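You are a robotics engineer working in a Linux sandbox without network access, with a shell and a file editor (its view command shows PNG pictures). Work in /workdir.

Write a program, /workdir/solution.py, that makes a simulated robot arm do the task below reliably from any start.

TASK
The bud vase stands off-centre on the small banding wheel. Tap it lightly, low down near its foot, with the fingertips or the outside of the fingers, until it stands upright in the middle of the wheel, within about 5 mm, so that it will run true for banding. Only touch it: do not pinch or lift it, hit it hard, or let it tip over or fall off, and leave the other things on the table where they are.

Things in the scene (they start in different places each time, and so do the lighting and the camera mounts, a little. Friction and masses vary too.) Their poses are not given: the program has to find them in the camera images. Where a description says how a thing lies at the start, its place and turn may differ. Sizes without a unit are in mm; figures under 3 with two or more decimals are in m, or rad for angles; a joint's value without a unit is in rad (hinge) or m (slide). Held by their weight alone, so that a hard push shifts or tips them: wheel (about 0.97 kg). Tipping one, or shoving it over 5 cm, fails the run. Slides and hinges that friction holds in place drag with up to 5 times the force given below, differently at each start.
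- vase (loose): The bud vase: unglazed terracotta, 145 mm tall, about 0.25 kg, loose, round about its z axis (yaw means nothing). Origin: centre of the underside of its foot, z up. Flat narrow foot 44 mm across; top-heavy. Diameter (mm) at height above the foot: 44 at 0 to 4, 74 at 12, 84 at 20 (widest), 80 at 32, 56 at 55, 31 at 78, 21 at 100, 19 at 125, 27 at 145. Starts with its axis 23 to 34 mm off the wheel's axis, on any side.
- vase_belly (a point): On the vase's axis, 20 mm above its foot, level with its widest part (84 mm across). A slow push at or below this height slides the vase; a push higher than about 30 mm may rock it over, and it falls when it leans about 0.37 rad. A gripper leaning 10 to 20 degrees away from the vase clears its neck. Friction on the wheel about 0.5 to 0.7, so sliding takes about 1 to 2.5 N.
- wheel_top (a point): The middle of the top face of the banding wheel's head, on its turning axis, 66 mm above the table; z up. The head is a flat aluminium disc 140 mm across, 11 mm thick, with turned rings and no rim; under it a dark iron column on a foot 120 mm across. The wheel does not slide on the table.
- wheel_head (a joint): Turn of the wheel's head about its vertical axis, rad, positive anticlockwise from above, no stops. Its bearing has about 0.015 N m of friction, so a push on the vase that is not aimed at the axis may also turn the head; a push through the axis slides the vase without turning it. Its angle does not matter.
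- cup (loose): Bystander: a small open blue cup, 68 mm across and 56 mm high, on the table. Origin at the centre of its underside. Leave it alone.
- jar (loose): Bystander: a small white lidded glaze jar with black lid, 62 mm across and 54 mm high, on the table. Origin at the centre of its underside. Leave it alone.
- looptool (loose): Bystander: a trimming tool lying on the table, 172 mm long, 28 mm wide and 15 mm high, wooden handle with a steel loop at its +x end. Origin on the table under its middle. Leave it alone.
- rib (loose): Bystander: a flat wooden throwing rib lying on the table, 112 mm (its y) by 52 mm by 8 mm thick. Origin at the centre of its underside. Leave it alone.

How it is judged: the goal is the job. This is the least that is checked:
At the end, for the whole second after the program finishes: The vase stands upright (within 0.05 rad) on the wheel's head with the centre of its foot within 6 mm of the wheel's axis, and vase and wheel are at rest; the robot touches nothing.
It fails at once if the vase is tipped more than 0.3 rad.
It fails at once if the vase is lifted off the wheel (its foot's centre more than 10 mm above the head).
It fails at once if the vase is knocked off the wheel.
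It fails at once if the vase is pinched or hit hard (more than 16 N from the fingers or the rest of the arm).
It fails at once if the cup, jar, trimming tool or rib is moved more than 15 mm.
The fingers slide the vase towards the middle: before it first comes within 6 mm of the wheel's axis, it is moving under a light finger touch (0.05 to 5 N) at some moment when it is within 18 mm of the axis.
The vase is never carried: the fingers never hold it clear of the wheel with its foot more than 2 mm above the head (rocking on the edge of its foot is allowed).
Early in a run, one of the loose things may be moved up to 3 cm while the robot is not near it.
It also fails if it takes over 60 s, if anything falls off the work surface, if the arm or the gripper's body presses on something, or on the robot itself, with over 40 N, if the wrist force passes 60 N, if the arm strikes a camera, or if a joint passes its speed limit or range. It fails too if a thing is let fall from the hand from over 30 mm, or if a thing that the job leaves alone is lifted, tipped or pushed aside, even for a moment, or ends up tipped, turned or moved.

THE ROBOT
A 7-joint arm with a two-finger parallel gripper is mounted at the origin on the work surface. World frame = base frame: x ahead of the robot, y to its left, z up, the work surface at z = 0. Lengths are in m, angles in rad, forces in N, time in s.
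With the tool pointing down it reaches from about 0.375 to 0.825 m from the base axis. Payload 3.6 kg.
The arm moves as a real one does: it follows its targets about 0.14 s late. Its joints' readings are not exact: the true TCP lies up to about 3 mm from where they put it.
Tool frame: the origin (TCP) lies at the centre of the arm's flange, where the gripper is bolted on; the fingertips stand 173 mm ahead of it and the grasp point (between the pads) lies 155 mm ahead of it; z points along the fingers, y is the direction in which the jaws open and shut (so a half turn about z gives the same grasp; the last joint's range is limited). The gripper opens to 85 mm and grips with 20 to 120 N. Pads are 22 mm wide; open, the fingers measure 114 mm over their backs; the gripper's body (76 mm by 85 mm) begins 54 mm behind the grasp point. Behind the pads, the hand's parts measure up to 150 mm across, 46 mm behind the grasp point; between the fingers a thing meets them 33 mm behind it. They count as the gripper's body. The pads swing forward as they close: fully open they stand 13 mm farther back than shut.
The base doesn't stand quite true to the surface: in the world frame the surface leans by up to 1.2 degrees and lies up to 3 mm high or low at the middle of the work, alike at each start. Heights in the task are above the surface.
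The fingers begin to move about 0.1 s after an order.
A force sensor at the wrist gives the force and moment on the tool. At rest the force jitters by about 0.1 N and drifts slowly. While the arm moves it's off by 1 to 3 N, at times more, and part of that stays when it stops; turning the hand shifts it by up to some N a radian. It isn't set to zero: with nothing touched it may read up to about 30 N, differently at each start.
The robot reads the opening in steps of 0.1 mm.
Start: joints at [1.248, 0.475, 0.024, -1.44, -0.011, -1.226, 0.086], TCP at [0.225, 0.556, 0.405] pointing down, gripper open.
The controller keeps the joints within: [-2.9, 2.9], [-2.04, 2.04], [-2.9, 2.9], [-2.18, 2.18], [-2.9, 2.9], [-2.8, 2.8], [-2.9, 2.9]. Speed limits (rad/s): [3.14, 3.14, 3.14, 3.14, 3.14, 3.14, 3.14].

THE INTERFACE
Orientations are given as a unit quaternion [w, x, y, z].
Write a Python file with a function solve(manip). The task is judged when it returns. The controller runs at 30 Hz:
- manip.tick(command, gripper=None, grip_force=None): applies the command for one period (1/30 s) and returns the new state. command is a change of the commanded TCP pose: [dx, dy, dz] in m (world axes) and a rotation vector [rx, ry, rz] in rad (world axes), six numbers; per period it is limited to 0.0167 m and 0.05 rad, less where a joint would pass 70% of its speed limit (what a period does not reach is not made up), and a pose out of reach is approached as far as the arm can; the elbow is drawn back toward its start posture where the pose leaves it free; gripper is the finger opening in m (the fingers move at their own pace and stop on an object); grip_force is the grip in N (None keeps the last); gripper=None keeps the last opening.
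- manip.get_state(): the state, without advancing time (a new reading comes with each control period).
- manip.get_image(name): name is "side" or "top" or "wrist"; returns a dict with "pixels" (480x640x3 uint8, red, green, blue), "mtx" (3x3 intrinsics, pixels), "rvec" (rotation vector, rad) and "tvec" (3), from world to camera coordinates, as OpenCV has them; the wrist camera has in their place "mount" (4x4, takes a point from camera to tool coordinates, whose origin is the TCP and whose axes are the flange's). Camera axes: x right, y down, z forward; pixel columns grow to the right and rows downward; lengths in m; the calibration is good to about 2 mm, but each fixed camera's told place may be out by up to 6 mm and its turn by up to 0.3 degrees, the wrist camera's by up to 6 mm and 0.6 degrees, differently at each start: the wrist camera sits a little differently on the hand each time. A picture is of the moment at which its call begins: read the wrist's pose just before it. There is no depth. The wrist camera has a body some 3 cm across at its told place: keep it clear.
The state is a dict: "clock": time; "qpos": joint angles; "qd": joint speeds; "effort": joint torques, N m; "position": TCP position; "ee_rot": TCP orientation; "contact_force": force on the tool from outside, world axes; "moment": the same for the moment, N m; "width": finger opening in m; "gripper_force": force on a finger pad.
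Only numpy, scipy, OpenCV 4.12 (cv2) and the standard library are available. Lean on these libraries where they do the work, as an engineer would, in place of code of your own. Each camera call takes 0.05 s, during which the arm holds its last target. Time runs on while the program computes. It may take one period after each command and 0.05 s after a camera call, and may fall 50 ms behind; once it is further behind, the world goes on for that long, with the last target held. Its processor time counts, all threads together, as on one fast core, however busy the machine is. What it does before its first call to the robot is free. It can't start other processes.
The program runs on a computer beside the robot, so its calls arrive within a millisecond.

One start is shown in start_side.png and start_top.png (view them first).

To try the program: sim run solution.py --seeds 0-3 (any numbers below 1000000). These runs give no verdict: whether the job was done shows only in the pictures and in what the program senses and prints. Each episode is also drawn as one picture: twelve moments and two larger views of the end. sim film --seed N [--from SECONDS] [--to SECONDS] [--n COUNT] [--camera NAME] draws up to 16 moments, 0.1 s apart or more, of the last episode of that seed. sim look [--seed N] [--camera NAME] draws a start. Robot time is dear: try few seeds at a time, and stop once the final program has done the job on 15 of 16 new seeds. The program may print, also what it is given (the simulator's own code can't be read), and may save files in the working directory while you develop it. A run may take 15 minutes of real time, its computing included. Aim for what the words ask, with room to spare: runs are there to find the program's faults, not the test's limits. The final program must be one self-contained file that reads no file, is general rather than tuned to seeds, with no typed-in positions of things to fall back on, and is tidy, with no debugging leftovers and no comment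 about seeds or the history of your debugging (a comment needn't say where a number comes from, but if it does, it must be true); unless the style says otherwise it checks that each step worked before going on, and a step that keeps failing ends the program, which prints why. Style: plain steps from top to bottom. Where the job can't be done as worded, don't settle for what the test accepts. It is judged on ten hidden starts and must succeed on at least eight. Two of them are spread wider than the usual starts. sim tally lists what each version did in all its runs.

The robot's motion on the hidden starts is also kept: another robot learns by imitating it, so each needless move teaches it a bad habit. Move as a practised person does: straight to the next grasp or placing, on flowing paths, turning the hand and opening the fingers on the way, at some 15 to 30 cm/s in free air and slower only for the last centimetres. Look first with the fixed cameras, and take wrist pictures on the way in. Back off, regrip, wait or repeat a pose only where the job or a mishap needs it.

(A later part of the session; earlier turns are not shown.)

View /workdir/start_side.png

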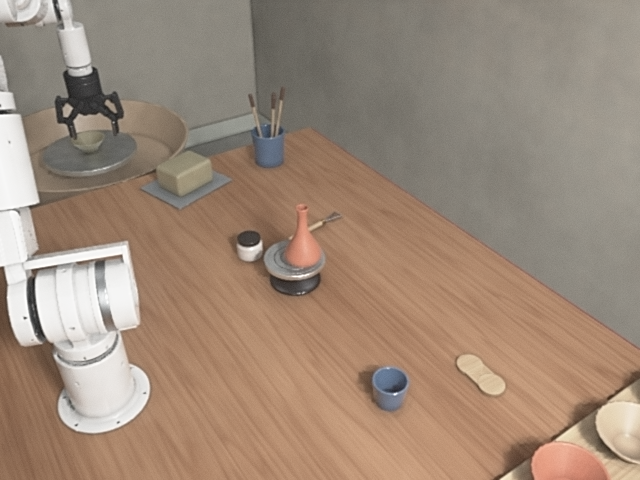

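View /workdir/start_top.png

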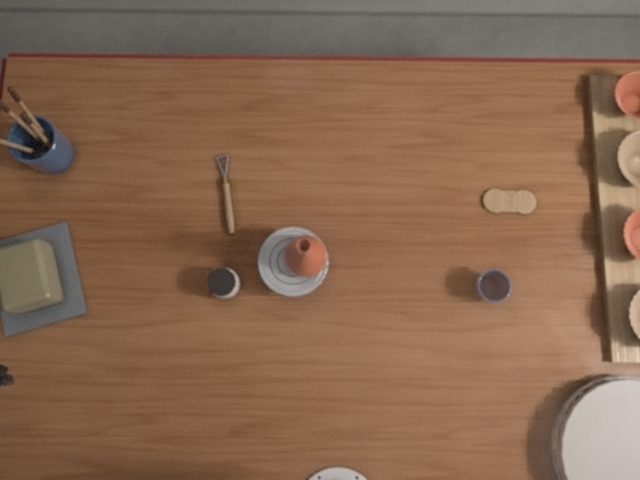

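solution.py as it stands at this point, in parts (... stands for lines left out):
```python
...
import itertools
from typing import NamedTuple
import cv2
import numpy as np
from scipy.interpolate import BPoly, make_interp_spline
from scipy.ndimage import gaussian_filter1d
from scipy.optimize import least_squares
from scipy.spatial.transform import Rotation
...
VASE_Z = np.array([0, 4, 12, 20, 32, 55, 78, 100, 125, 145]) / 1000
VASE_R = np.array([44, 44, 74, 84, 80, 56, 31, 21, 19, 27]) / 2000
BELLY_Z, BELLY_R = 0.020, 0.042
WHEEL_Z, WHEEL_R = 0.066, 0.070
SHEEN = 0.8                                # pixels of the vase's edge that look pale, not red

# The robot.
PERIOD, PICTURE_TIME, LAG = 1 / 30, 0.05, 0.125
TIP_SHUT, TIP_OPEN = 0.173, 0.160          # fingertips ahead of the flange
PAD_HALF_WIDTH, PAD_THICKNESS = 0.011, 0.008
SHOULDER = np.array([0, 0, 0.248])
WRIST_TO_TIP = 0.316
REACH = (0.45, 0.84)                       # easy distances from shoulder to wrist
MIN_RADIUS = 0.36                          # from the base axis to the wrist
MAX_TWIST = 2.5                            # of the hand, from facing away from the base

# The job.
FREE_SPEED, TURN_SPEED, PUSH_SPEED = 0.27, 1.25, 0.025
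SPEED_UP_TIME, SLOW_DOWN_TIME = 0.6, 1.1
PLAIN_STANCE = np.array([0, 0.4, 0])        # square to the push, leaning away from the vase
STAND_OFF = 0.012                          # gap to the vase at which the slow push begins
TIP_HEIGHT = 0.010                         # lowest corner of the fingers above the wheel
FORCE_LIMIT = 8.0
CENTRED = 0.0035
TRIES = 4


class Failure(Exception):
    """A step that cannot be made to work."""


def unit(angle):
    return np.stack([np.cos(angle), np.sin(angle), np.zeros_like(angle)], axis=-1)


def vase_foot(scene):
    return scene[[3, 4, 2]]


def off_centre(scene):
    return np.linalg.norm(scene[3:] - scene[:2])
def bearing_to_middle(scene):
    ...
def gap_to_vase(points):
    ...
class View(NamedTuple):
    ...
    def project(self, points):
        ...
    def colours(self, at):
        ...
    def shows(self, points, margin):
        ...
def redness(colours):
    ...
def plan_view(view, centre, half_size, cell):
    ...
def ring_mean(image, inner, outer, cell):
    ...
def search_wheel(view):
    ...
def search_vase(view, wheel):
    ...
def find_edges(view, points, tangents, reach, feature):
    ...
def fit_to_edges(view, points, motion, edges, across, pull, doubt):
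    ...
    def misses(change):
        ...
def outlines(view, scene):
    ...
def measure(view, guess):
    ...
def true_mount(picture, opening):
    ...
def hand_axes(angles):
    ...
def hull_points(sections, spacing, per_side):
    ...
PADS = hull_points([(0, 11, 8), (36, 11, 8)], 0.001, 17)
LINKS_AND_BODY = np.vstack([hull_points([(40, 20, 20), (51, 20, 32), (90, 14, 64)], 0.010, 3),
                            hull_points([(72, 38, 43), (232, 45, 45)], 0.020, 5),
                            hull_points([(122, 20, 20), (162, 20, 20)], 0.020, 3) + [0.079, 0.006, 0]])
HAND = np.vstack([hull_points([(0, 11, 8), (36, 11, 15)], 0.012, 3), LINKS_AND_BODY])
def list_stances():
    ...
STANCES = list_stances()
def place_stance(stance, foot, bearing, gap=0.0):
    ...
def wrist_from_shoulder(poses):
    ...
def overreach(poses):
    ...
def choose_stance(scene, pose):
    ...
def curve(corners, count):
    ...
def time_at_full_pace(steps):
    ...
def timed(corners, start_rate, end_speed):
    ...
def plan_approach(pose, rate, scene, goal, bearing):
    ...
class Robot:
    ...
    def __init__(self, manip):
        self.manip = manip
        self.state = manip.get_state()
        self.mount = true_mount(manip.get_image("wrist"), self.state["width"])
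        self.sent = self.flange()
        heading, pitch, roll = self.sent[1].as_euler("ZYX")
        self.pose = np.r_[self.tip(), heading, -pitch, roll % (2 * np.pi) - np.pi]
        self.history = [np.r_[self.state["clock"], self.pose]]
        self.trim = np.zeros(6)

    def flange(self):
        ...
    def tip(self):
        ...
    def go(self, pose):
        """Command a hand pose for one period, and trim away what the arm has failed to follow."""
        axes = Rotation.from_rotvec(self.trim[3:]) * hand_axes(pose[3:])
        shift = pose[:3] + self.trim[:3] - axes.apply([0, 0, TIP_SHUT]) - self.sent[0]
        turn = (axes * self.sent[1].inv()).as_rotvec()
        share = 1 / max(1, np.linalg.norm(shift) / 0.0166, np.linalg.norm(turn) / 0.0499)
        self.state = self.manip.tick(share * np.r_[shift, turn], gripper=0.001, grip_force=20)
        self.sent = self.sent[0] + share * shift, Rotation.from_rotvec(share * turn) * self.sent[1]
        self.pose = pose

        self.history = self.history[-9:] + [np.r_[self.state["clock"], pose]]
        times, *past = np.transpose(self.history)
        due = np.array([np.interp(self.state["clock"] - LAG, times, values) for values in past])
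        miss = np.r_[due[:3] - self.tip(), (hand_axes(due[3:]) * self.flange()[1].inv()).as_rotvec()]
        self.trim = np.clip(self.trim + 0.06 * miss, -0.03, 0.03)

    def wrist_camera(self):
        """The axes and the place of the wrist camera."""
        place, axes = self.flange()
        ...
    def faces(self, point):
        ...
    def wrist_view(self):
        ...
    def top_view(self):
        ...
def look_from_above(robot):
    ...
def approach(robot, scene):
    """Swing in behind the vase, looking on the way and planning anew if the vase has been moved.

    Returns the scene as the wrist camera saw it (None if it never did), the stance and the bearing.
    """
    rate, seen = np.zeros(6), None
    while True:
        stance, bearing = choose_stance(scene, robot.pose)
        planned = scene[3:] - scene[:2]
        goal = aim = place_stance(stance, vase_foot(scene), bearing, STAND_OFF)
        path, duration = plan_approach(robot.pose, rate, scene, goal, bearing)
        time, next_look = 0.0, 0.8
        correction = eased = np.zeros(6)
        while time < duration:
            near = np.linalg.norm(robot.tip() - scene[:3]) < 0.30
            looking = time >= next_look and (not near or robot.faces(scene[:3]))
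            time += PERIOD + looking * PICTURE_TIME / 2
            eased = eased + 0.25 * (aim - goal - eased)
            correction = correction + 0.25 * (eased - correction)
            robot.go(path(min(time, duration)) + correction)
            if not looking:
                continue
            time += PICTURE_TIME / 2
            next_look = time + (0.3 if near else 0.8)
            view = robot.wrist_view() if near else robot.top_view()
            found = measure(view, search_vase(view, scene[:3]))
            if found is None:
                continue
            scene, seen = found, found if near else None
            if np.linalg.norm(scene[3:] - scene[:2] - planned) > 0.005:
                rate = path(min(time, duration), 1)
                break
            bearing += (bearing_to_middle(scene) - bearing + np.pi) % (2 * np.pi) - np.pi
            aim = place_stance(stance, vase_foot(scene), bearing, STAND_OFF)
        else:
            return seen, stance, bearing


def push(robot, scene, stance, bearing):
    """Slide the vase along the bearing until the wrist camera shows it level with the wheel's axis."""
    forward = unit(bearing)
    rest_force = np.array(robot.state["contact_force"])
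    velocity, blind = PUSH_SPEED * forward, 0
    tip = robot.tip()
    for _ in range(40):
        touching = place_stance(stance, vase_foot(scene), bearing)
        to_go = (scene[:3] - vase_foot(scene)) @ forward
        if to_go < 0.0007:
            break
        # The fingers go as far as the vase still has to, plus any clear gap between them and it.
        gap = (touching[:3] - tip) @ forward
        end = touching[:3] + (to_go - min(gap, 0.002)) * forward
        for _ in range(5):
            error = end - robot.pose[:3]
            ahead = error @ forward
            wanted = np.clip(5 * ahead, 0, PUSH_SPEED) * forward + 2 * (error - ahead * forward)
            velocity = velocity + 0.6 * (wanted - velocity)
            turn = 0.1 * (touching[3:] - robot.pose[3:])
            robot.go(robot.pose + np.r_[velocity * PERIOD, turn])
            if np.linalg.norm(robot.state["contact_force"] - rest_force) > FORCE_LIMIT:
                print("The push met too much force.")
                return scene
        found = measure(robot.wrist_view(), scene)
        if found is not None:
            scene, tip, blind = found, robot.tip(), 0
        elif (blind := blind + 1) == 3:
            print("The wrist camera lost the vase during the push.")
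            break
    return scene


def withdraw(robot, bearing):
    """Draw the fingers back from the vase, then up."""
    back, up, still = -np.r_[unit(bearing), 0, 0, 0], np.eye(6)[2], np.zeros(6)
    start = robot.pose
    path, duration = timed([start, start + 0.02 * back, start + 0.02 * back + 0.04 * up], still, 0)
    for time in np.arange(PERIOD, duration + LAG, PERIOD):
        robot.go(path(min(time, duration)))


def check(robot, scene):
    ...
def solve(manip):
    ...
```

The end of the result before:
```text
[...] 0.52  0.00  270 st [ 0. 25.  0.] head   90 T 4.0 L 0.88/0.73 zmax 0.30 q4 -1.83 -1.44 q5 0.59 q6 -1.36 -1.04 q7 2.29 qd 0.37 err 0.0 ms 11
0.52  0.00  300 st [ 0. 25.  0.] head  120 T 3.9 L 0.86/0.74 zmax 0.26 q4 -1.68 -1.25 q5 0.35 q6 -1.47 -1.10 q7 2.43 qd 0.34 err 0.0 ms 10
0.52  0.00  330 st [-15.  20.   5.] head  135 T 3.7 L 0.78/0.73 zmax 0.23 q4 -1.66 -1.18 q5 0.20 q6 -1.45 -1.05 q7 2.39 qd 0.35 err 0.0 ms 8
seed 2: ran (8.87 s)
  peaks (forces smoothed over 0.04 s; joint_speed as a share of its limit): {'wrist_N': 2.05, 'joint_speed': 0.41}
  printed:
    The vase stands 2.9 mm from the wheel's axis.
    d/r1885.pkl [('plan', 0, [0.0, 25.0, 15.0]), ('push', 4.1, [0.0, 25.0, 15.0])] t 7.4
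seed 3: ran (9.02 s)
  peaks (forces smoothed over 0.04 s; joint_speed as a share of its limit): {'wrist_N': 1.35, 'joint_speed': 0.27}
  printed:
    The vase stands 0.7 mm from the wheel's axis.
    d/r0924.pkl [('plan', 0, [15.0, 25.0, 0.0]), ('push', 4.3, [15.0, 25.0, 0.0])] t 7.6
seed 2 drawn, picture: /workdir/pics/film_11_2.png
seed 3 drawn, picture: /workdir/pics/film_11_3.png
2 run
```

```bash
cd /workdir; python3 an.py v 1885 0924
```

View /workdir/pics/w.png

View /workdir/pics/film_11_2.png

```text
import 0.36209893226623535 408
===== 1885
q range [-0.51, -0.07, -0.71, -2.02, -0.01, -1.32, -2.05] [1.25, 0.56, 0.03, -1.44, 0.74, -1.01, 0.09] bearing 41 ev [('plan', 0), ('push', 4.12), ('pushed', 6.5)] maxdt 0.083
 0.00 top wheel [ 433.5 -110.    66.7] off [-28.1  -0.7] tip-stance [354.4 638.5 146.8] F [1.  0.1 0.1]
 0.97 top wheel [ 433.4 -109.9   67.5] off [-28.   -0.7] tip-stance [297.  531.8 162.7] F [0.7 0.6 2. ]
 1.85 top wheel [ 433.3 -109.8   68. ] off [-28.   -0.5] tip-stance [179. 324. 179.] F [ 1.2  0.  -0.3]
 2.87 wr  wheel [ 428.7 -113.1   66.2] off [-28.3   0.1] tip-stance [ 47.4  89.7 164.2] F [0.2 0.7 0.4]
 3.28 wr  wheel [ 428.2 -112.7   64.7] off [-27.9  -0.1] tip-stance [-12.1   3.9 121.1] F [ 0.7 -0.7 -0.5]
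 3.70 wr  wheel [ 428.  -110.9   63.8] off [-28.1   0.3] tip-stance [-31.2 -17.7  44.2] F [-0.2 -0.6  0.2]
 4.12 wr  wheel [ 427.8 -110.9   64.8] off [-28.   0.] tip-stance [-13.7  -1.9  -0.2] F [0. 0. 0.]
 4.33 wr  wheel [ 427.8 -110.9   65. ] off [-27.9  -0.1] tip-stance [-8.2  0.9 -5. ] F [ 0.8 -0.3 -0.1]
 4.55 wr  wheel [ 427.8 -111.    64.8] off [-28.   -0.1] tip-stance [-4.6  1.2 -4.1] F [0.6 0.  0. ]
 4.77 wr  wheel [ 427.8 -111.    64.8] off [-28.1   0. ] tip-stance [-0.8  0.5 -1.9] F [ 0.8  0.  -0. ]
 4.98 wr  wheel [ 427.9 -111.    64.6] off [-26.1  -0.3] tip-stance [ 0.7  0.5 -0.8] F [-0.5 -0.1 -1.6]
 5.20 wr  wheel [ 427.8 -111.    64.7] off [-22.6  -0.5] tip-stance [ 1.1  0.6 -0.5] F [-0.2  0.2 -1.3]
 5.42 wr  wheel [ 427.8 -111.    64.7] off [-18.3  -1. ] tip-stance [ 0.9  0.9 -0.3] F [-0.5  0.7 -0.7]
 5.63 wr  wheel [ 427.7 -111.    64.7] off [-14.   -1.4] tip-stance [ 0.7  1.1 -0.2] F [-0.5  0.3 -0.7]
 5.85 wr  wheel [ 427.7 -111.1   64.8] off [-9.7 -1.7] tip-stance [ 0.6  1.3 -0.2] F [-0.8 -0.1 -0.7]
 6.07 wr  wheel [ 427.7 -111.1   64.8] off [-5.6 -2. ] tip-stance [ 0.6  1.3 -0.2] F [-0.5  0.3 -0.5]
 6.28 wr  wheel [ 427.6 -111.1   64.8] off [-2.  -2.5] tip-stance [ 0.5  1.6 -0.1] F [-0.3 -0.1 -1. ]
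 6.50 wr  wheel [ 427.6 -111.2   64.7] off [-0.  -2.8] tip-stance [0.3 1.2 0. ] F [-0.6 -0.1 -1.1]
 7.42 wr  wheel [ 428.1 -111.1   64.5] off [-1.2 -2.6] tip-stance [-19.5   0.8  39.7] F [ 0.6 -0.2 -0.1]
end top [-1.3 -3.1]
end side [-8.  -2.1]
speed [0, 1, 3, 8, 10, 13, 15, 18, 21, 24, 27, 27, 27, 25, 28, 28, 28, 27, 27, 27, 27, 27, 27, 27, 27, 28, 27, 26, 26, 27, 26, 26, 26, 26, 27, 28, 25, 26, 27, 29, 30, 25, 26, 27, 28, 27, 21, 21, 20, 18, 17, 12, 13, 12, 11, 8, 5, 3, 3, 1, 2, 2, 2, 2, 1, 2, 2, 1, 2, 2, 2, 2, 1, 2, 2, 2, 2, 1, 2, 1, 1, 1, 1, 1, 0, 1, 3, 6, 8, 10, 10, 10, 9, 7, 5, 3, 2]
===== 0924
q range [0.19, 0.36, -0.57, -1.78, -0.15, -1.45, 0.09] [1.25, 1.03, 0.03, -1.05, 0.09, -0.93, 2.5] bearing -152 ev [('plan', 0), ('push', 4.32), ('pushed', 6.65)] maxdt 0.083
 0.00 top wheel [558.7 -85.7  66.7] off [-23.8   0.6] tip-stance [  69.5 -731.1  148.7] F [-0.9 -0.8 -0.7]
 0.97 top wheel [558.4 -85.4  67.5] off [-23.7   0.8] tip-stance [  54.3 -632.4  139.8] F [-0.9 -1.2 -1.4]
 1.85 top wheel [558.  -85.2  68.3] off [-23.9   1.2] tip-stance [  28.5 -440.8  121.1] F [ 0.4  1.3 -0.3]
 3.20 wr  wheel [558.5 -85.7  63.7] off [-24.8   0.2] tip-stance [  -9.1 -146.6   80.3] F [ 0.9 -0.  -0.8]
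 3.62 wr  wheel [556.7 -85.6  63.6] off [-24.9   0.2] tip-stance [-18.  -58.1  53.1] F [ 0.5  0.  -0.8]
 4.03 wr  wheel [555.8 -85.5  63.6] off [-24.9  -0. ] tip-stance [-21.2  -7.1  20.8] F [ 0.5  0.4 -0.5]
 4.48 wr  wheel [555.6 -85.4  63.6] off [-24.9   0. ] tip-stance [-13.8  -1.4  -5.3] F [ 0.5 -0.9 -0.5]
 4.70 wr  wheel [555.5 -85.4  63.5] off [-25.   0.] tip-stance [-8.9 -1.1 -2.4] F [ 0.3 -0.9 -0. ]
 4.92 wr  wheel [555.5 -85.3  63.6] off [-25.   0.] tip-stance [-4.  -0.6 -0.9] F [ 0.7 -0.9 -0.9]
 5.13 wr  wheel [555.5 -85.3  63.6] off [-24.7   0. ] tip-stance [ 0.1 -0.2 -0.6] F [-0.8 -0.2 -0.7]
 5.35 wr  wheel [555.5 -85.3  63.6] off [-19.9  -0.1] tip-stance [-0.1 -0.1 -0.4] F [-0.7 -0.6 -0.8]
 5.57 wr  wheel [555.5 -85.3  63.5] off [-15.4  -0.2] tip-stance [-0.1  0.1 -0.2] F [-0.5 -0.5 -0.7]
 5.78 wr  wheel [555.5 -85.2  63.5] off [-11.   -0.3] tip-stance [-0.2  0.3 -0.1] F [-0.3 -0.2 -0.7]
 6.00 wr  wheel [555.5 -85.2  63.5] off [-6.8 -0.4] tip-stance [-0.2  0.4 -0. ] F [ 0.2 -0.9 -0.9]
 6.22 wr  wheel [555.5 -85.2  63.5] off [-2.8 -0.4] tip-stance [-0.3  0.3  0. ] F [ 0.3 -0.8 -0.4]
 6.43 wr  wheel [555.4 -85.1  63.4] off [-0.9 -0.5] tip-stance [-0.2  0.4  0.1] F [-0.2 -0.5 -0.5]
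 6.65 wr  wheel [555.4 -85.1  63.4] off [-0.2 -0.5] tip-stance [-0.2  0.3  0. ] F [-0.3 -0.7 -0.2]
 7.57 wr  wheel [555.7 -85.1  63.4] off [ 0.4 -0.6] tip-stance [-21.1   0.4  39.3] F [ 0.5 -0.4 -0.7]
end top [-0.3  0.2]
end side [-2.6 -0.3]
speed [0, 1, 3, 6, 9, 11, 13, 15, 17, 20, 21, 22, 22, 20, 21, 22, 22, 23, 22, 22, 22, 22, 22, 22, 22, 22, 21, 22, 23, 24, 23, 22, 22, 22, 22, 22, 22, 22, 22, 22, 22, 23, 23, 22, 22, 23, 23, 23, 22, 20, 18, 14, 15, 14, 12, 11, 8, 7, 5, 9, 5, 3, 2, 2, 3, 2, 2, 2, 2, 2, 2, 2, 2, 2, 2, 2, 2, 2, 2, 2, 1, 2, 1, 1, 0, 0, 0, 0, 1, 1, 8, 10, 9, 7, 7, 8, 8, 6, 4, 2]
```

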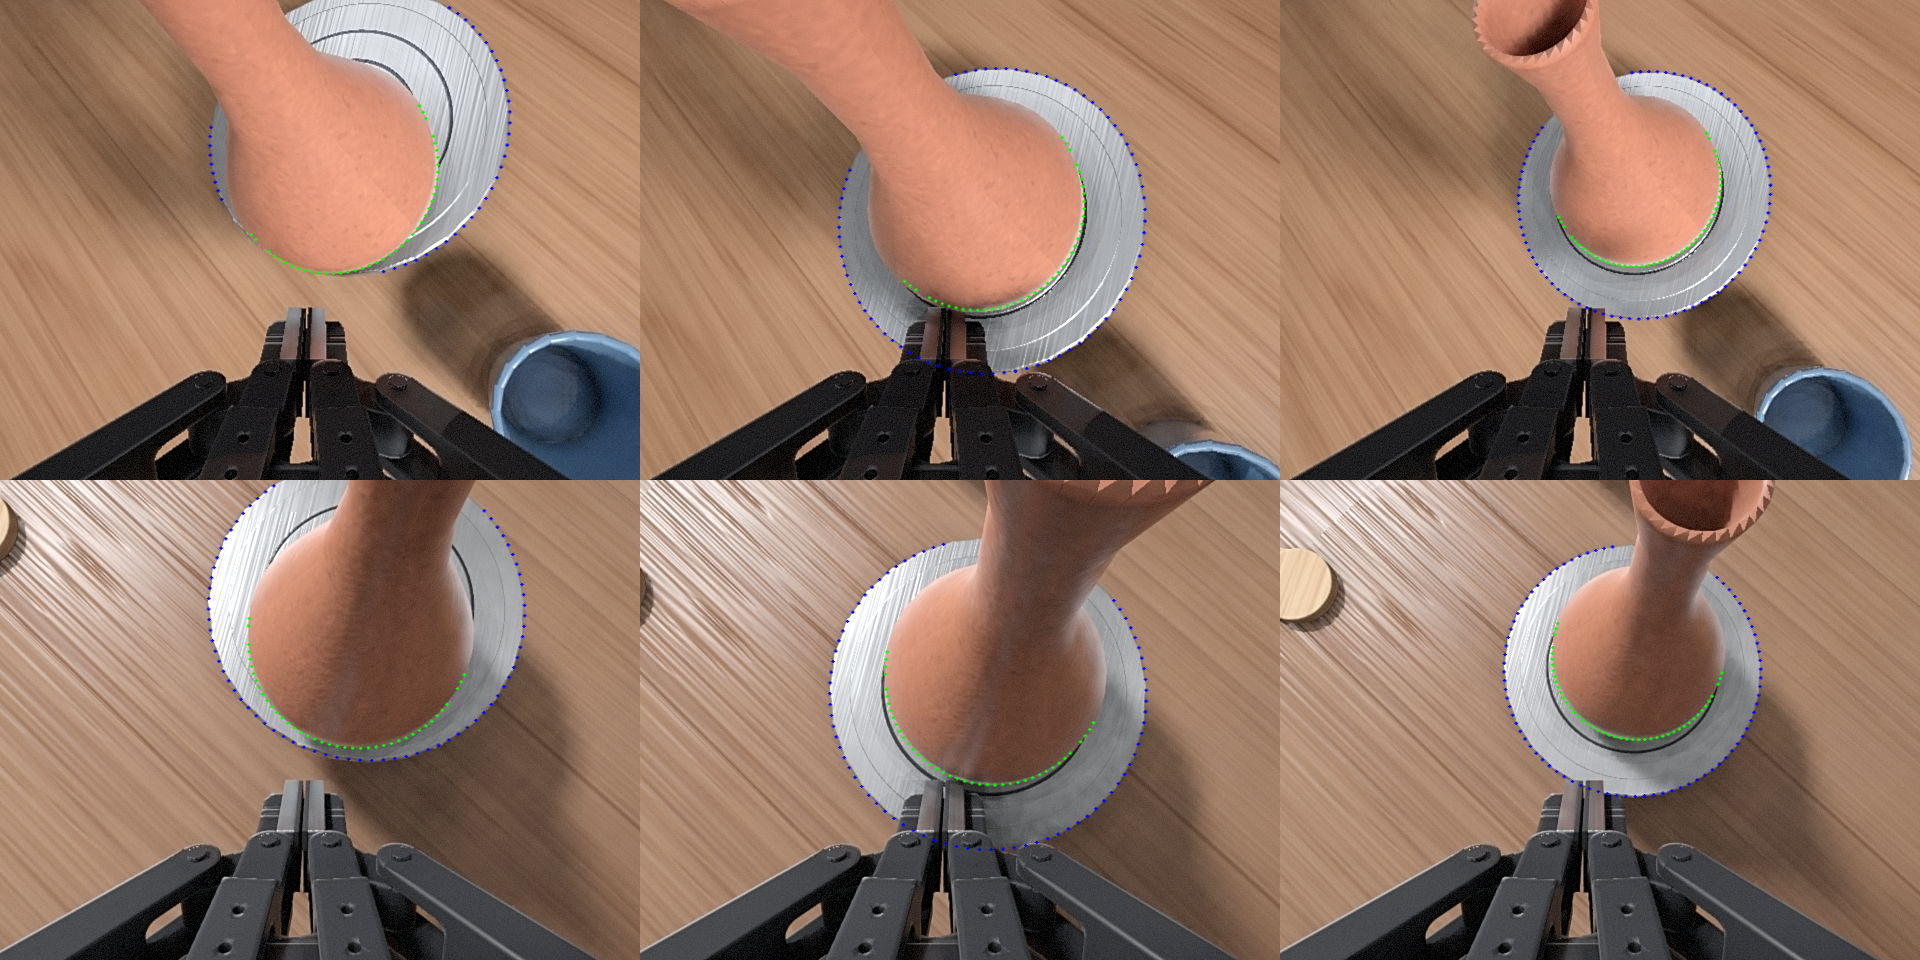

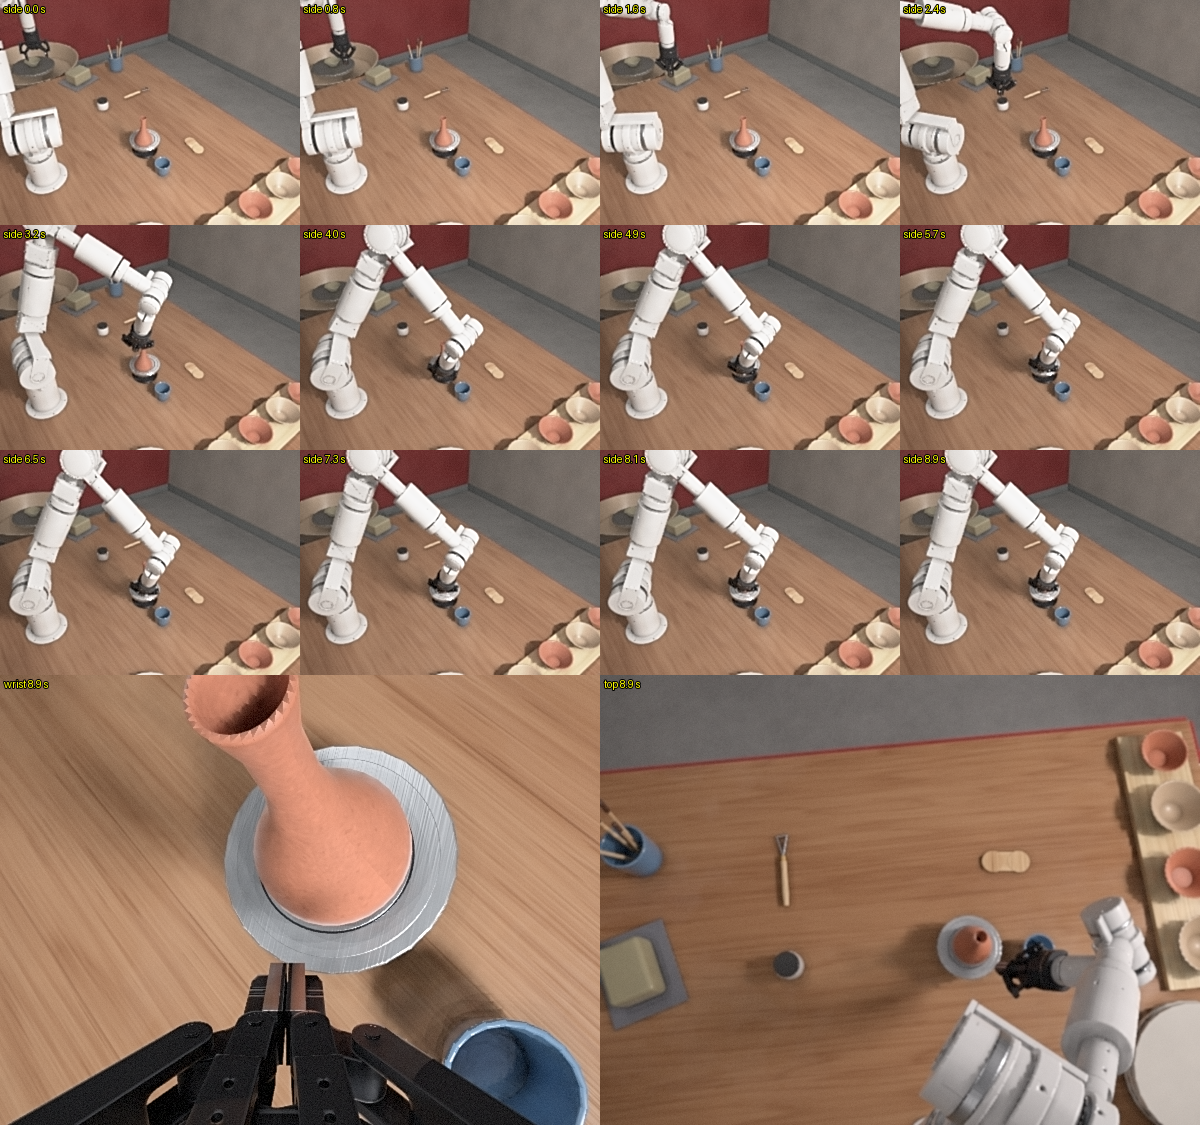

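```bash
cd /workdir; cat > lag.py <<'E'
import pickle,numpy as np
np.set_printoptions(precision=1,suppress=True,linewidth=220)
for n in ('1885','0924'):
    L=pickle.load(open(f'd/r{n}.pkl','rb'))
    T=np.array([s['clock'] for s,_ in L['ticks']]);P=np.array([s['position'] for s,_ in L['ticks']]);C=P[0]+np.cumsum([c[:3] for _,c in L['ticks']],0)
    for lag in (.10,.11,.12,.125,.13,.14,.15):
        e=P-np.array([np.interp(T-lag,T,C[:,j]) for j in range(3)]).T;print(lag,np.abs(e).mean(0)*1e3)
    e=P-np.array([np.interp(T-.125,T,C[:,j]) for j in range(3)]).T
    V=np.gradient(P,T,axis=0)
    for i in list(range(0,90,6))+list(range(90,135,2))+[150,170]:print(round(T[i],2),e[i]*1e3,V[i]*1e3,L['ticks'][i][1][:3]*1e3)
E
python3 lag.py
```

```text
0.1 [2.6 4.2 2.9]
0.11 [2.8 2.9 2.6]
0.12 [3.  1.7 2.4]
0.125 [3.1 1.1 2.3]
0.13 [3.1 1.  2.2]
0.14 [3.3 1.7 2. ]
0.15 [3.5 2.8 1.9]
0.13 [-0.1  0.5 -0.1] [-1.5  0.4  0.4] [ 0.1 -0.5  0.1]
0.33 [1.  0.7 1.4] [ 26.7 -59.4  11.3] [ 0.7 -3.6  0.4]
0.53 [3.  0.1 1.6] [  34.1 -152.8   19.1] [ 1.2 -6.8  0.8]
0.73 [3.5 0.7 1.9] [  45.8 -245.1   28.5] [ 1.7 -9.6  1. ]
0.93 [3.4 1.5 2.2] [  52.7 -287.6   28.4] [ 1.7 -9.7  0.8]
1.18 [4.8 0.3 2.4] [  48.8 -302.1   23.9] [ 1.6 -9.9  0.7]
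1.38 [4.5 0.7 2.5] [  47.4 -292.2   16.9] [ 1.6 -9.6  0.4]
1.58 [4.3 0.5 2.5] [  46.3 -289.1   10. ] [ 1.6 -9.7  0.2]
1.78 [4.5 0.  2.5] [  48.2 -295.3    3.1] [ 1.5 -9.7 -0. ]
2.03 [4.6 0.3 2.4] [  36.2 -283.3   -5.5] [ 1.4 -9.9 -0.3]
2.23 [ 1.9 -0.4  1.3] [  27.6 -295.8  -20.1] [ 1.4 -9.7 -0.6]
2.43 [ 1.1 -0.   1.3] [  39.8 -285.8  -23.2] [ 1.4 -9.7 -1.1]
2.63 [1.4 1.  1.7] [  42.9 -275.5  -38.2] [ 1.2 -9.7 -1.7]
2.83 [1.8 2.8 2.2] [  25.1 -299.9  -60.1] [ 0.9 -9.7 -2.8]
3.08 [0.5 0.9 2.8] [  23.8 -259.7 -123. ] [-0.2 -8.9 -5.5]
3.28 [0.8 2.3 4. ] [ -36.  -239.8 -188.5] [ -0.9  -7.  -12.5]
3.4 [-0.1  2.7  9.2] [   0.6 -130.7 -176.8] [-0.5 -1.2 -7.1]
3.47 [ 0.8 -0.2  8.2] [  -8.5  -86.1 -208.3] [-0.5 -0.  -6.9]
3.53 [ 0.8 -1.5  6.7] [ -14.2  -36.2 -210.4] [-0.4  0.9 -6. ]
3.6 [ 0.8 -2.3  7. ] [ -12.2   -0.2 -194.4] [-0.2  1.4 -5.2]
3.67 [ 0.9 -3.   6.9] [  -8.5   24.4 -173.1] [-0.1  1.7 -4.5]
3.78 [ 0.9 -3.6  6.2] [   0.    40.9 -126.9] [ 0.   2.9 -6.1]
3.85 [ 1.3 -4.7  8.2] [   7.4   53.4 -119.2] [ 0.   1.9 -3. ]
3.92 [ 1.8 -3.3  5.6] [   8.1   61.3 -108. ] [ 0.1  1.7 -2.3]
3.98 [ 2.4 -2.9  4.9] [ 10.7  60.9 -91.1] [ 0.3  1.3 -1.6]
4.05 [ 3.  -2.4  4.3] [ 12.2  53.4 -69.7] [ 0.4  1.1 -0.8]
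4.12 [ 3.3 -1.9  3.8] [ 13.2  42.8 -46.3] [-0.   0.3  0.1]
4.23 [ 3.5 -1.5  2.6] [  9.2  18.6 -16.9] [0.6 0.5 0.2]
4.3 [ 4.  -0.8  1.5] [ 15.8  18.9 -13.9] [0.6 0.5 0.3]
4.42 [ 4.  -0.4  0. ] [11.3 11.3  2.6] [0.5 0.4 0.3]
4.48 [ 3.8 -0.5  0. ] [10.8  9.6  9.4] [0.6 0.5 0.3]
4.55 [ 4.2 -0.2  0.5] [14.  11.6 12.7] [0.6 0.5 0.3]
4.67 [ 3.8 -0.5  0.8] [10.3  8.3  9.4] [0.6 0.5 0.2]
4.73 [ 4.  -0.3  1.1] [13.3 10.8  8.2] [0.6 0.5 0.2]
4.85 [ 3.9 -0.4  1.4] [9.7 8.2 4.4] [0.6 0.5 0.1]
4.92 [ 3.6 -0.7  1.4] [11.4  9.6  2.9] [0.6 0.5 0.1]
4.98 [ 4.  -0.3  1.5] [15.6 13.1  3.1] [0.6 0.5 0.1]
5.1 [ 3.6 -0.7  1.5] [11.6  9.6  1.7] [0.6 0.5 0. ]
5.78 [ 3.7 -0.6  1.6] [13.1  9.7 -0. ] [0.7 0.5 0. ]
6.65 [ 4.1 -0.4  1.7] [-5.2 -2.7 -0.4] [-1.1 -0.9  0.1]
0.1 [2.8 2.1 3.2]
0.11 [2.5 1.6 2.9]
0.12 [2.5 1.1 2.7]
0.125 [2.7 1.  2.6]
0.13 [3.  1.  2.5]
0.14 [3.7 1.7 2.2]
0.15 [4.3 2.4 2.1]
0.13 [-0.2  0.3  0. ] [-1.5  0.4  0.1] [ 0.2 -0.3 -0. ]
0.33 [1.1 0.7 1.3] [ 39.8 -36.2   1.4] [ 1.5 -2.5 -0.3]
0.53 [3.  0.3 1.6] [  65.7 -106.2  -11.9] [ 2.6 -4.6 -0.5]
0.73 [3.2 0.6 1.8] [  91.3 -166.7  -18.5] [ 3.5 -6.3 -0.8]
0.93 [2.8 1.2 2.1] [ 104.2 -183.6  -22.2] [ 3.4 -6.  -0.8]
1.18 [ 5.  -1.4  1.9] [  95.4 -182.9  -26.6] [ 3.4 -5.8 -0.8]
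1.38 [2.4 1.5 2.1] [ 104.7 -168.3  -24.5] [ 3.5 -5.2 -0.8]
1.58 [2.3 1.1 2.7] [ 104.2 -155.6  -11.8] [ 3.6 -4.9 -0.9]
1.78 [2.2 0.5 4.5] [ 111.9 -141.2  -30.1] [ 3.9 -4.6 -1.1]
2.03 [ 2.7 -1.7  3.9] [ 107.3 -137.2  -50.6] [ 4.9 -4.9 -1.2]
2.23 [ 0.8 -0.4  2.8] [ 144.5 -134.   -31.3] [ 4.9 -4.3 -1.1]
2.43 [ 0.8 -0.5  3. ] [ 150.5 -127.4  -33.9] [ 5.3 -4.3 -1.2]
2.63 [ 0.7 -0.2  3.1] [ 162.4 -131.4  -38.1] [ 5.7 -4.6 -1.4]
2.83 [0.7 0.2 3.3] [ 177.6 -138.8  -43.2] [ 6.  -4.9 -1.6]
3.03 [1.1 0.2 3.8] [ 185.1 -164.   -42.8] [ 6.3 -5.4 -1.8]
3.28 [ 1.4 -0.8  4.4] [ 165.5 -194.9  -53.7] [ 9.2 -8.5 -3.4]
3.35 [-1.  -1.9  5.8] [ 185.5 -185.2  -53.3] [ 6.8 -6.2 -3.2]
3.42 [ 3.5 -5.3  4.3] [ 198.9 -171.2  -86.4] [ 5.6 -5.3 -2.9]
3.48 [ 0.9 -2.8  5.2] [ 184.9 -178.9  -90.1] [ 5.1 -5.  -2.8]
3.55 [ 1.3 -4.3  5.2] [ 166.8 -176.2  -86. ] [ 4.7 -4.7 -2.7]
3.62 [ 1.4 -4.9  5.3] [ 152.6 -150.5  -85.2] [ 7.3 -8.  -4.5]
3.73 [-0.8 -3.2  6.5] [ 113.5 -131.1  -69.8] [ 3.2 -3.8 -2.7]
3.8 [ 0.6 -3.9  6. ] [ 111.8 -122.6  -81.4] [ 2.8 -3.6 -2.8]
3.87 [ 1.6 -5.2  5.1] [  93.7 -118.5  -85.4] [ 2.1 -3.1 -2.8]
3.93 [ 1.6 -5.3  5. ] [  76.4 -101.   -86.5] [ 1.6 -2.6 -2.8]
4.0 [ 1.6 -5.4  4.9] [ 59.1 -89.6 -83.6] [ 0.9 -2.  -2.7]
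4.12 [ 2.  -5.4  4.5] [ 27.7 -45.  -82.1] [-0.3 -1.9 -3.9]
4.18 [ 2.2 -3.3  5.7] [ 11.2 -15.  -71. ] [-1.  -0.6 -1.6]
4.25 [ 3.5 -2.3  4.9] [  4.7  -1.8 -51.6] [-1.2 -0.5 -0.7]
4.32 [ 4.5 -1.2  4.2] [-25.5  -4.1 -75.1] [-0.5 -0.1 -0. ]
4.38 [ 4.7 -0.5  0.8] [-31.8  -2.6 -53.8] [-1.  -0.5  0.2]
4.45 [ 4.4 -0.2 -0.8] [-28.4  -8.4  -5.4] [-1.  -0.6  0.3]
4.57 [ 4.7  0.2 -0.1] [-20.5 -12.4  16.6] [-0.9 -0.6  0.4]
4.63 [4.8 0.4 0.3] [-20.8 -10.   11.8] [-0.9 -0.5  0.2]
4.7 [4.2 0.1 0.8] [-23.7 -14.   11.9] [-0.9 -0.5  0.2]
4.82 [4.8 0.2 1.3] [-16.9 -11.7   7.1] [-0.8 -0.5  0.1]
4.88 [4.3 0.  1.4] [-20.7 -11.4   3.3] [-0.8 -0.5  0.1]
5.0 [ 4.3 -0.1  1.6] [-16.9 -12.2   3.8] [-0.8 -0.5  0.1]
5.68 [ 4.6 -0.1  1.7] [-14.4  -8.1   0.1] [-0.8 -0.4  0. ]
6.55 [ 4.2 -0.3  1.7] [-2.4 -0.9 -0.3] [-0.1 -0.  -0. ]
```

```bash
cd /workdir; python3 - <<'E'
s=open('solution.py').read()
a=s.index('def push(');b=s.index('def withdraw')
s=s[:a]+'''def push(robot, scene, stance, bearing):
    """Slide the vase to the wheel's axis, steering by wrist pictures. Returns the last scene."""
    first_bearing, speed, blind = bearing, PUSH_SPEED, 0
    rest_force, tip = np.array(robot.state["contact_force"]), robot.tip()
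    for _ in range(25):
        # Aim a little beyond the axis, so that the bearing stays steady as the vase draws near.
        to_axis = scene[:3] - vase_foot(scene)
        aim = to_axis + 0.006 * unit(first_bearing)
        bearing = first_bearing + np.clip(wrap(np.arctan2(aim[1], aim[0]) - first_bearing), -0.3, 0.3)
        forward = unit(bearing)

        # The fingers go as far as the vase still has to, plus any clear gap between them and it.
        touching = place_stance(stance, vase_foot(scene), bearing)
        gap = (touching[:3] - tip) @ forward
        end = touching[:3] + (to_axis @ forward - min(gap, 0.002)) * forward
        for _ in range(5):
            error = end - robot.pose[:3]
            ahead = error @ forward
            if ahead < 0.0002 and to_axis @ forward < 0.008:
                return scene
            speed = min(speed + 0.005, PUSH_SPEED, np.sqrt(0.12 * max(ahead, 0)))
            step = min(speed * PERIOD, max(ahead, 0)) * forward + 0.13 * (error - ahead * forward)
            robot.go(robot.pose + np.r_[step, 0.13 * (touching[3:] - robot.pose[3:])])
            if np.linalg.norm(robot.state["contact_force"] - rest_force) > FORCE_LIMIT:
                print("The push met too much force.")
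                return scene

        found = measure(robot.wrist_view(), scene)
        if found is not None:
            scene, tip, blind = found, robot.tip(), 0
        elif (blind := blind + 1) == 3:
            print("The wrist camera lost the vase during the push.")
            break
    return scene


'''+s[b:]
s=s.replace('''def vase_foot(''','''def wrap(angle):
    return (angle + np.pi) % (2 * np.pi) - np.pi


def vase_foot(''')
s=s.replace("bearing += (bearing_to_middle(scene) - bearing + np.pi) % (2 * np.pi) - np.pi","bearing += wrap(bearing_to_middle(scene) - bearing)")
s=s.replace("roll % (2 * np.pi) - np.pi]","wrap(roll - np.pi)]")
s=s.replace('''        self.history = self.history[-9:] + [np.r_[self.state["clock"], pose]]
        times, *past = np.transpose(self.history)
        due = np.array([np.interp(self.state["clock"] - LAG, times, values) for values in past])
''','''        # The arm's lag varies, so compare it with the nearest of the poses that could be due.
        self.history = self.history[-9:] + [np.r_[self.state["clock"], pose]]
        times, *past = np.transpose(self.history)
        moments = self.state["clock"] - LAG + np.linspace(-0.03, 0.03, 13)
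        due = np.transpose([np.interp(moments, times, values) for values in past])
        due = due[np.linalg.norm(due[:, :3] - self.tip(), axis=1).argmin()]
''')
s=s.replace("0.05, 0.125","0.05, 0.14").replace("0.27, 1.25, 0.025","0.27, 1.25, 0.03").replace("TIP_HEIGHT = 0.010","TIP_HEIGHT = 0.011")
open('solution.py','w').write(s)
E
python3 -c "
import solution as S,numpy as np
print(len(S.STANCES));A=np.degrees(S.STANCES[:,3:]).round()
for p in (-45,-30,-15,0):
  for l in range(0,31,5): print(p,l,A[(A[:,0]==p)&(A[:,1]==l),2].astype(int).tolist())"
for s in $(seq 10 33); do sim look --seed $s --camera top; done | tail -3; ls pics | wc -l
```

```text
395
-45 0 [30, 35, 40, 45, 50, 55]
-45 5 [25, 30, 35, 40]
-45 10 [20, 25, 30, 35]
-45 15 [15, 20, 25]
-45 20 [5, 10, 15, 20]
-45 25 [0, 5, 10]
-45 30 [-10, -5, 0, 5]
-30 0 [30, 35, 40, 45, 50, 55, 60]
-30 5 [30, 35, 40, 45]
-30 10 [20, 25, 30, 35, 60]
-30 15 [10, 15, 20, 25, 55, 60]
-30 20 [5, 10, 15, 20, 50, 55, 60]
-30 25 [-15, -10, -5, 0, 5, 10, 50, 55]
-30 30 [-25, -20, -15, -10, -5, 0, 5, 45, 50, 55]
-15 0 [40, 45, 50, 55, 60]
-15 5 [30, 35, 40, 45, 50, 55, 60]
-15 10 [15, 20, 25, 30, 35, 40, 45, 50, 55, 60]
-15 15 [10, 15, 20, 25, 30, 35, 40, 45, 50, 55, 60]
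-15 20 [-25, -20, -15, 5, 10, 15, 20, 25, 30, 35, 40, 45, 50, 55, 60]
-15 25 [-40, -35, -30, -25, -20, -15, -10, -5, 0, 5, 10, 15, 25, 30, 35, 40, 45, 50, 55]
-15 30 [-45, -40, -35, -30, -25, -20, -15, -10, -5, 0, 5, 25, 30, 35, 40, 45, 50, 55]
0 0 []
0 5 []
0 10 []
0 15 [-45, -40, -35, -30, -25, 20, 25, 30, 35, 40, 45]
0 20 [-55, -50, -45, -40, -35, -30, -25, -20, -15, -10, -5, 0, 10, 15, 20, 25, 30, 35, 40, 45, 50, 55]
0 25 [-55, -50, -45, -40, -35, -30, -25, -20, -15, -10, -5, 0, 5, 10, 15, 20, 25, 30, 35, 40, 45, 50, 55]
0 30 [-55, -50, -45, -40, -35, -30, -25, -20, -15, -10, -5, 0, 5, 10, 15, 20, 25, 30, 35, 40, 45, 50, 55]
picture: /workdir/pics/look_26.png
picture: /workdir/pics/look_27.png
picture: /workdir/pics/look_28.png
35
```

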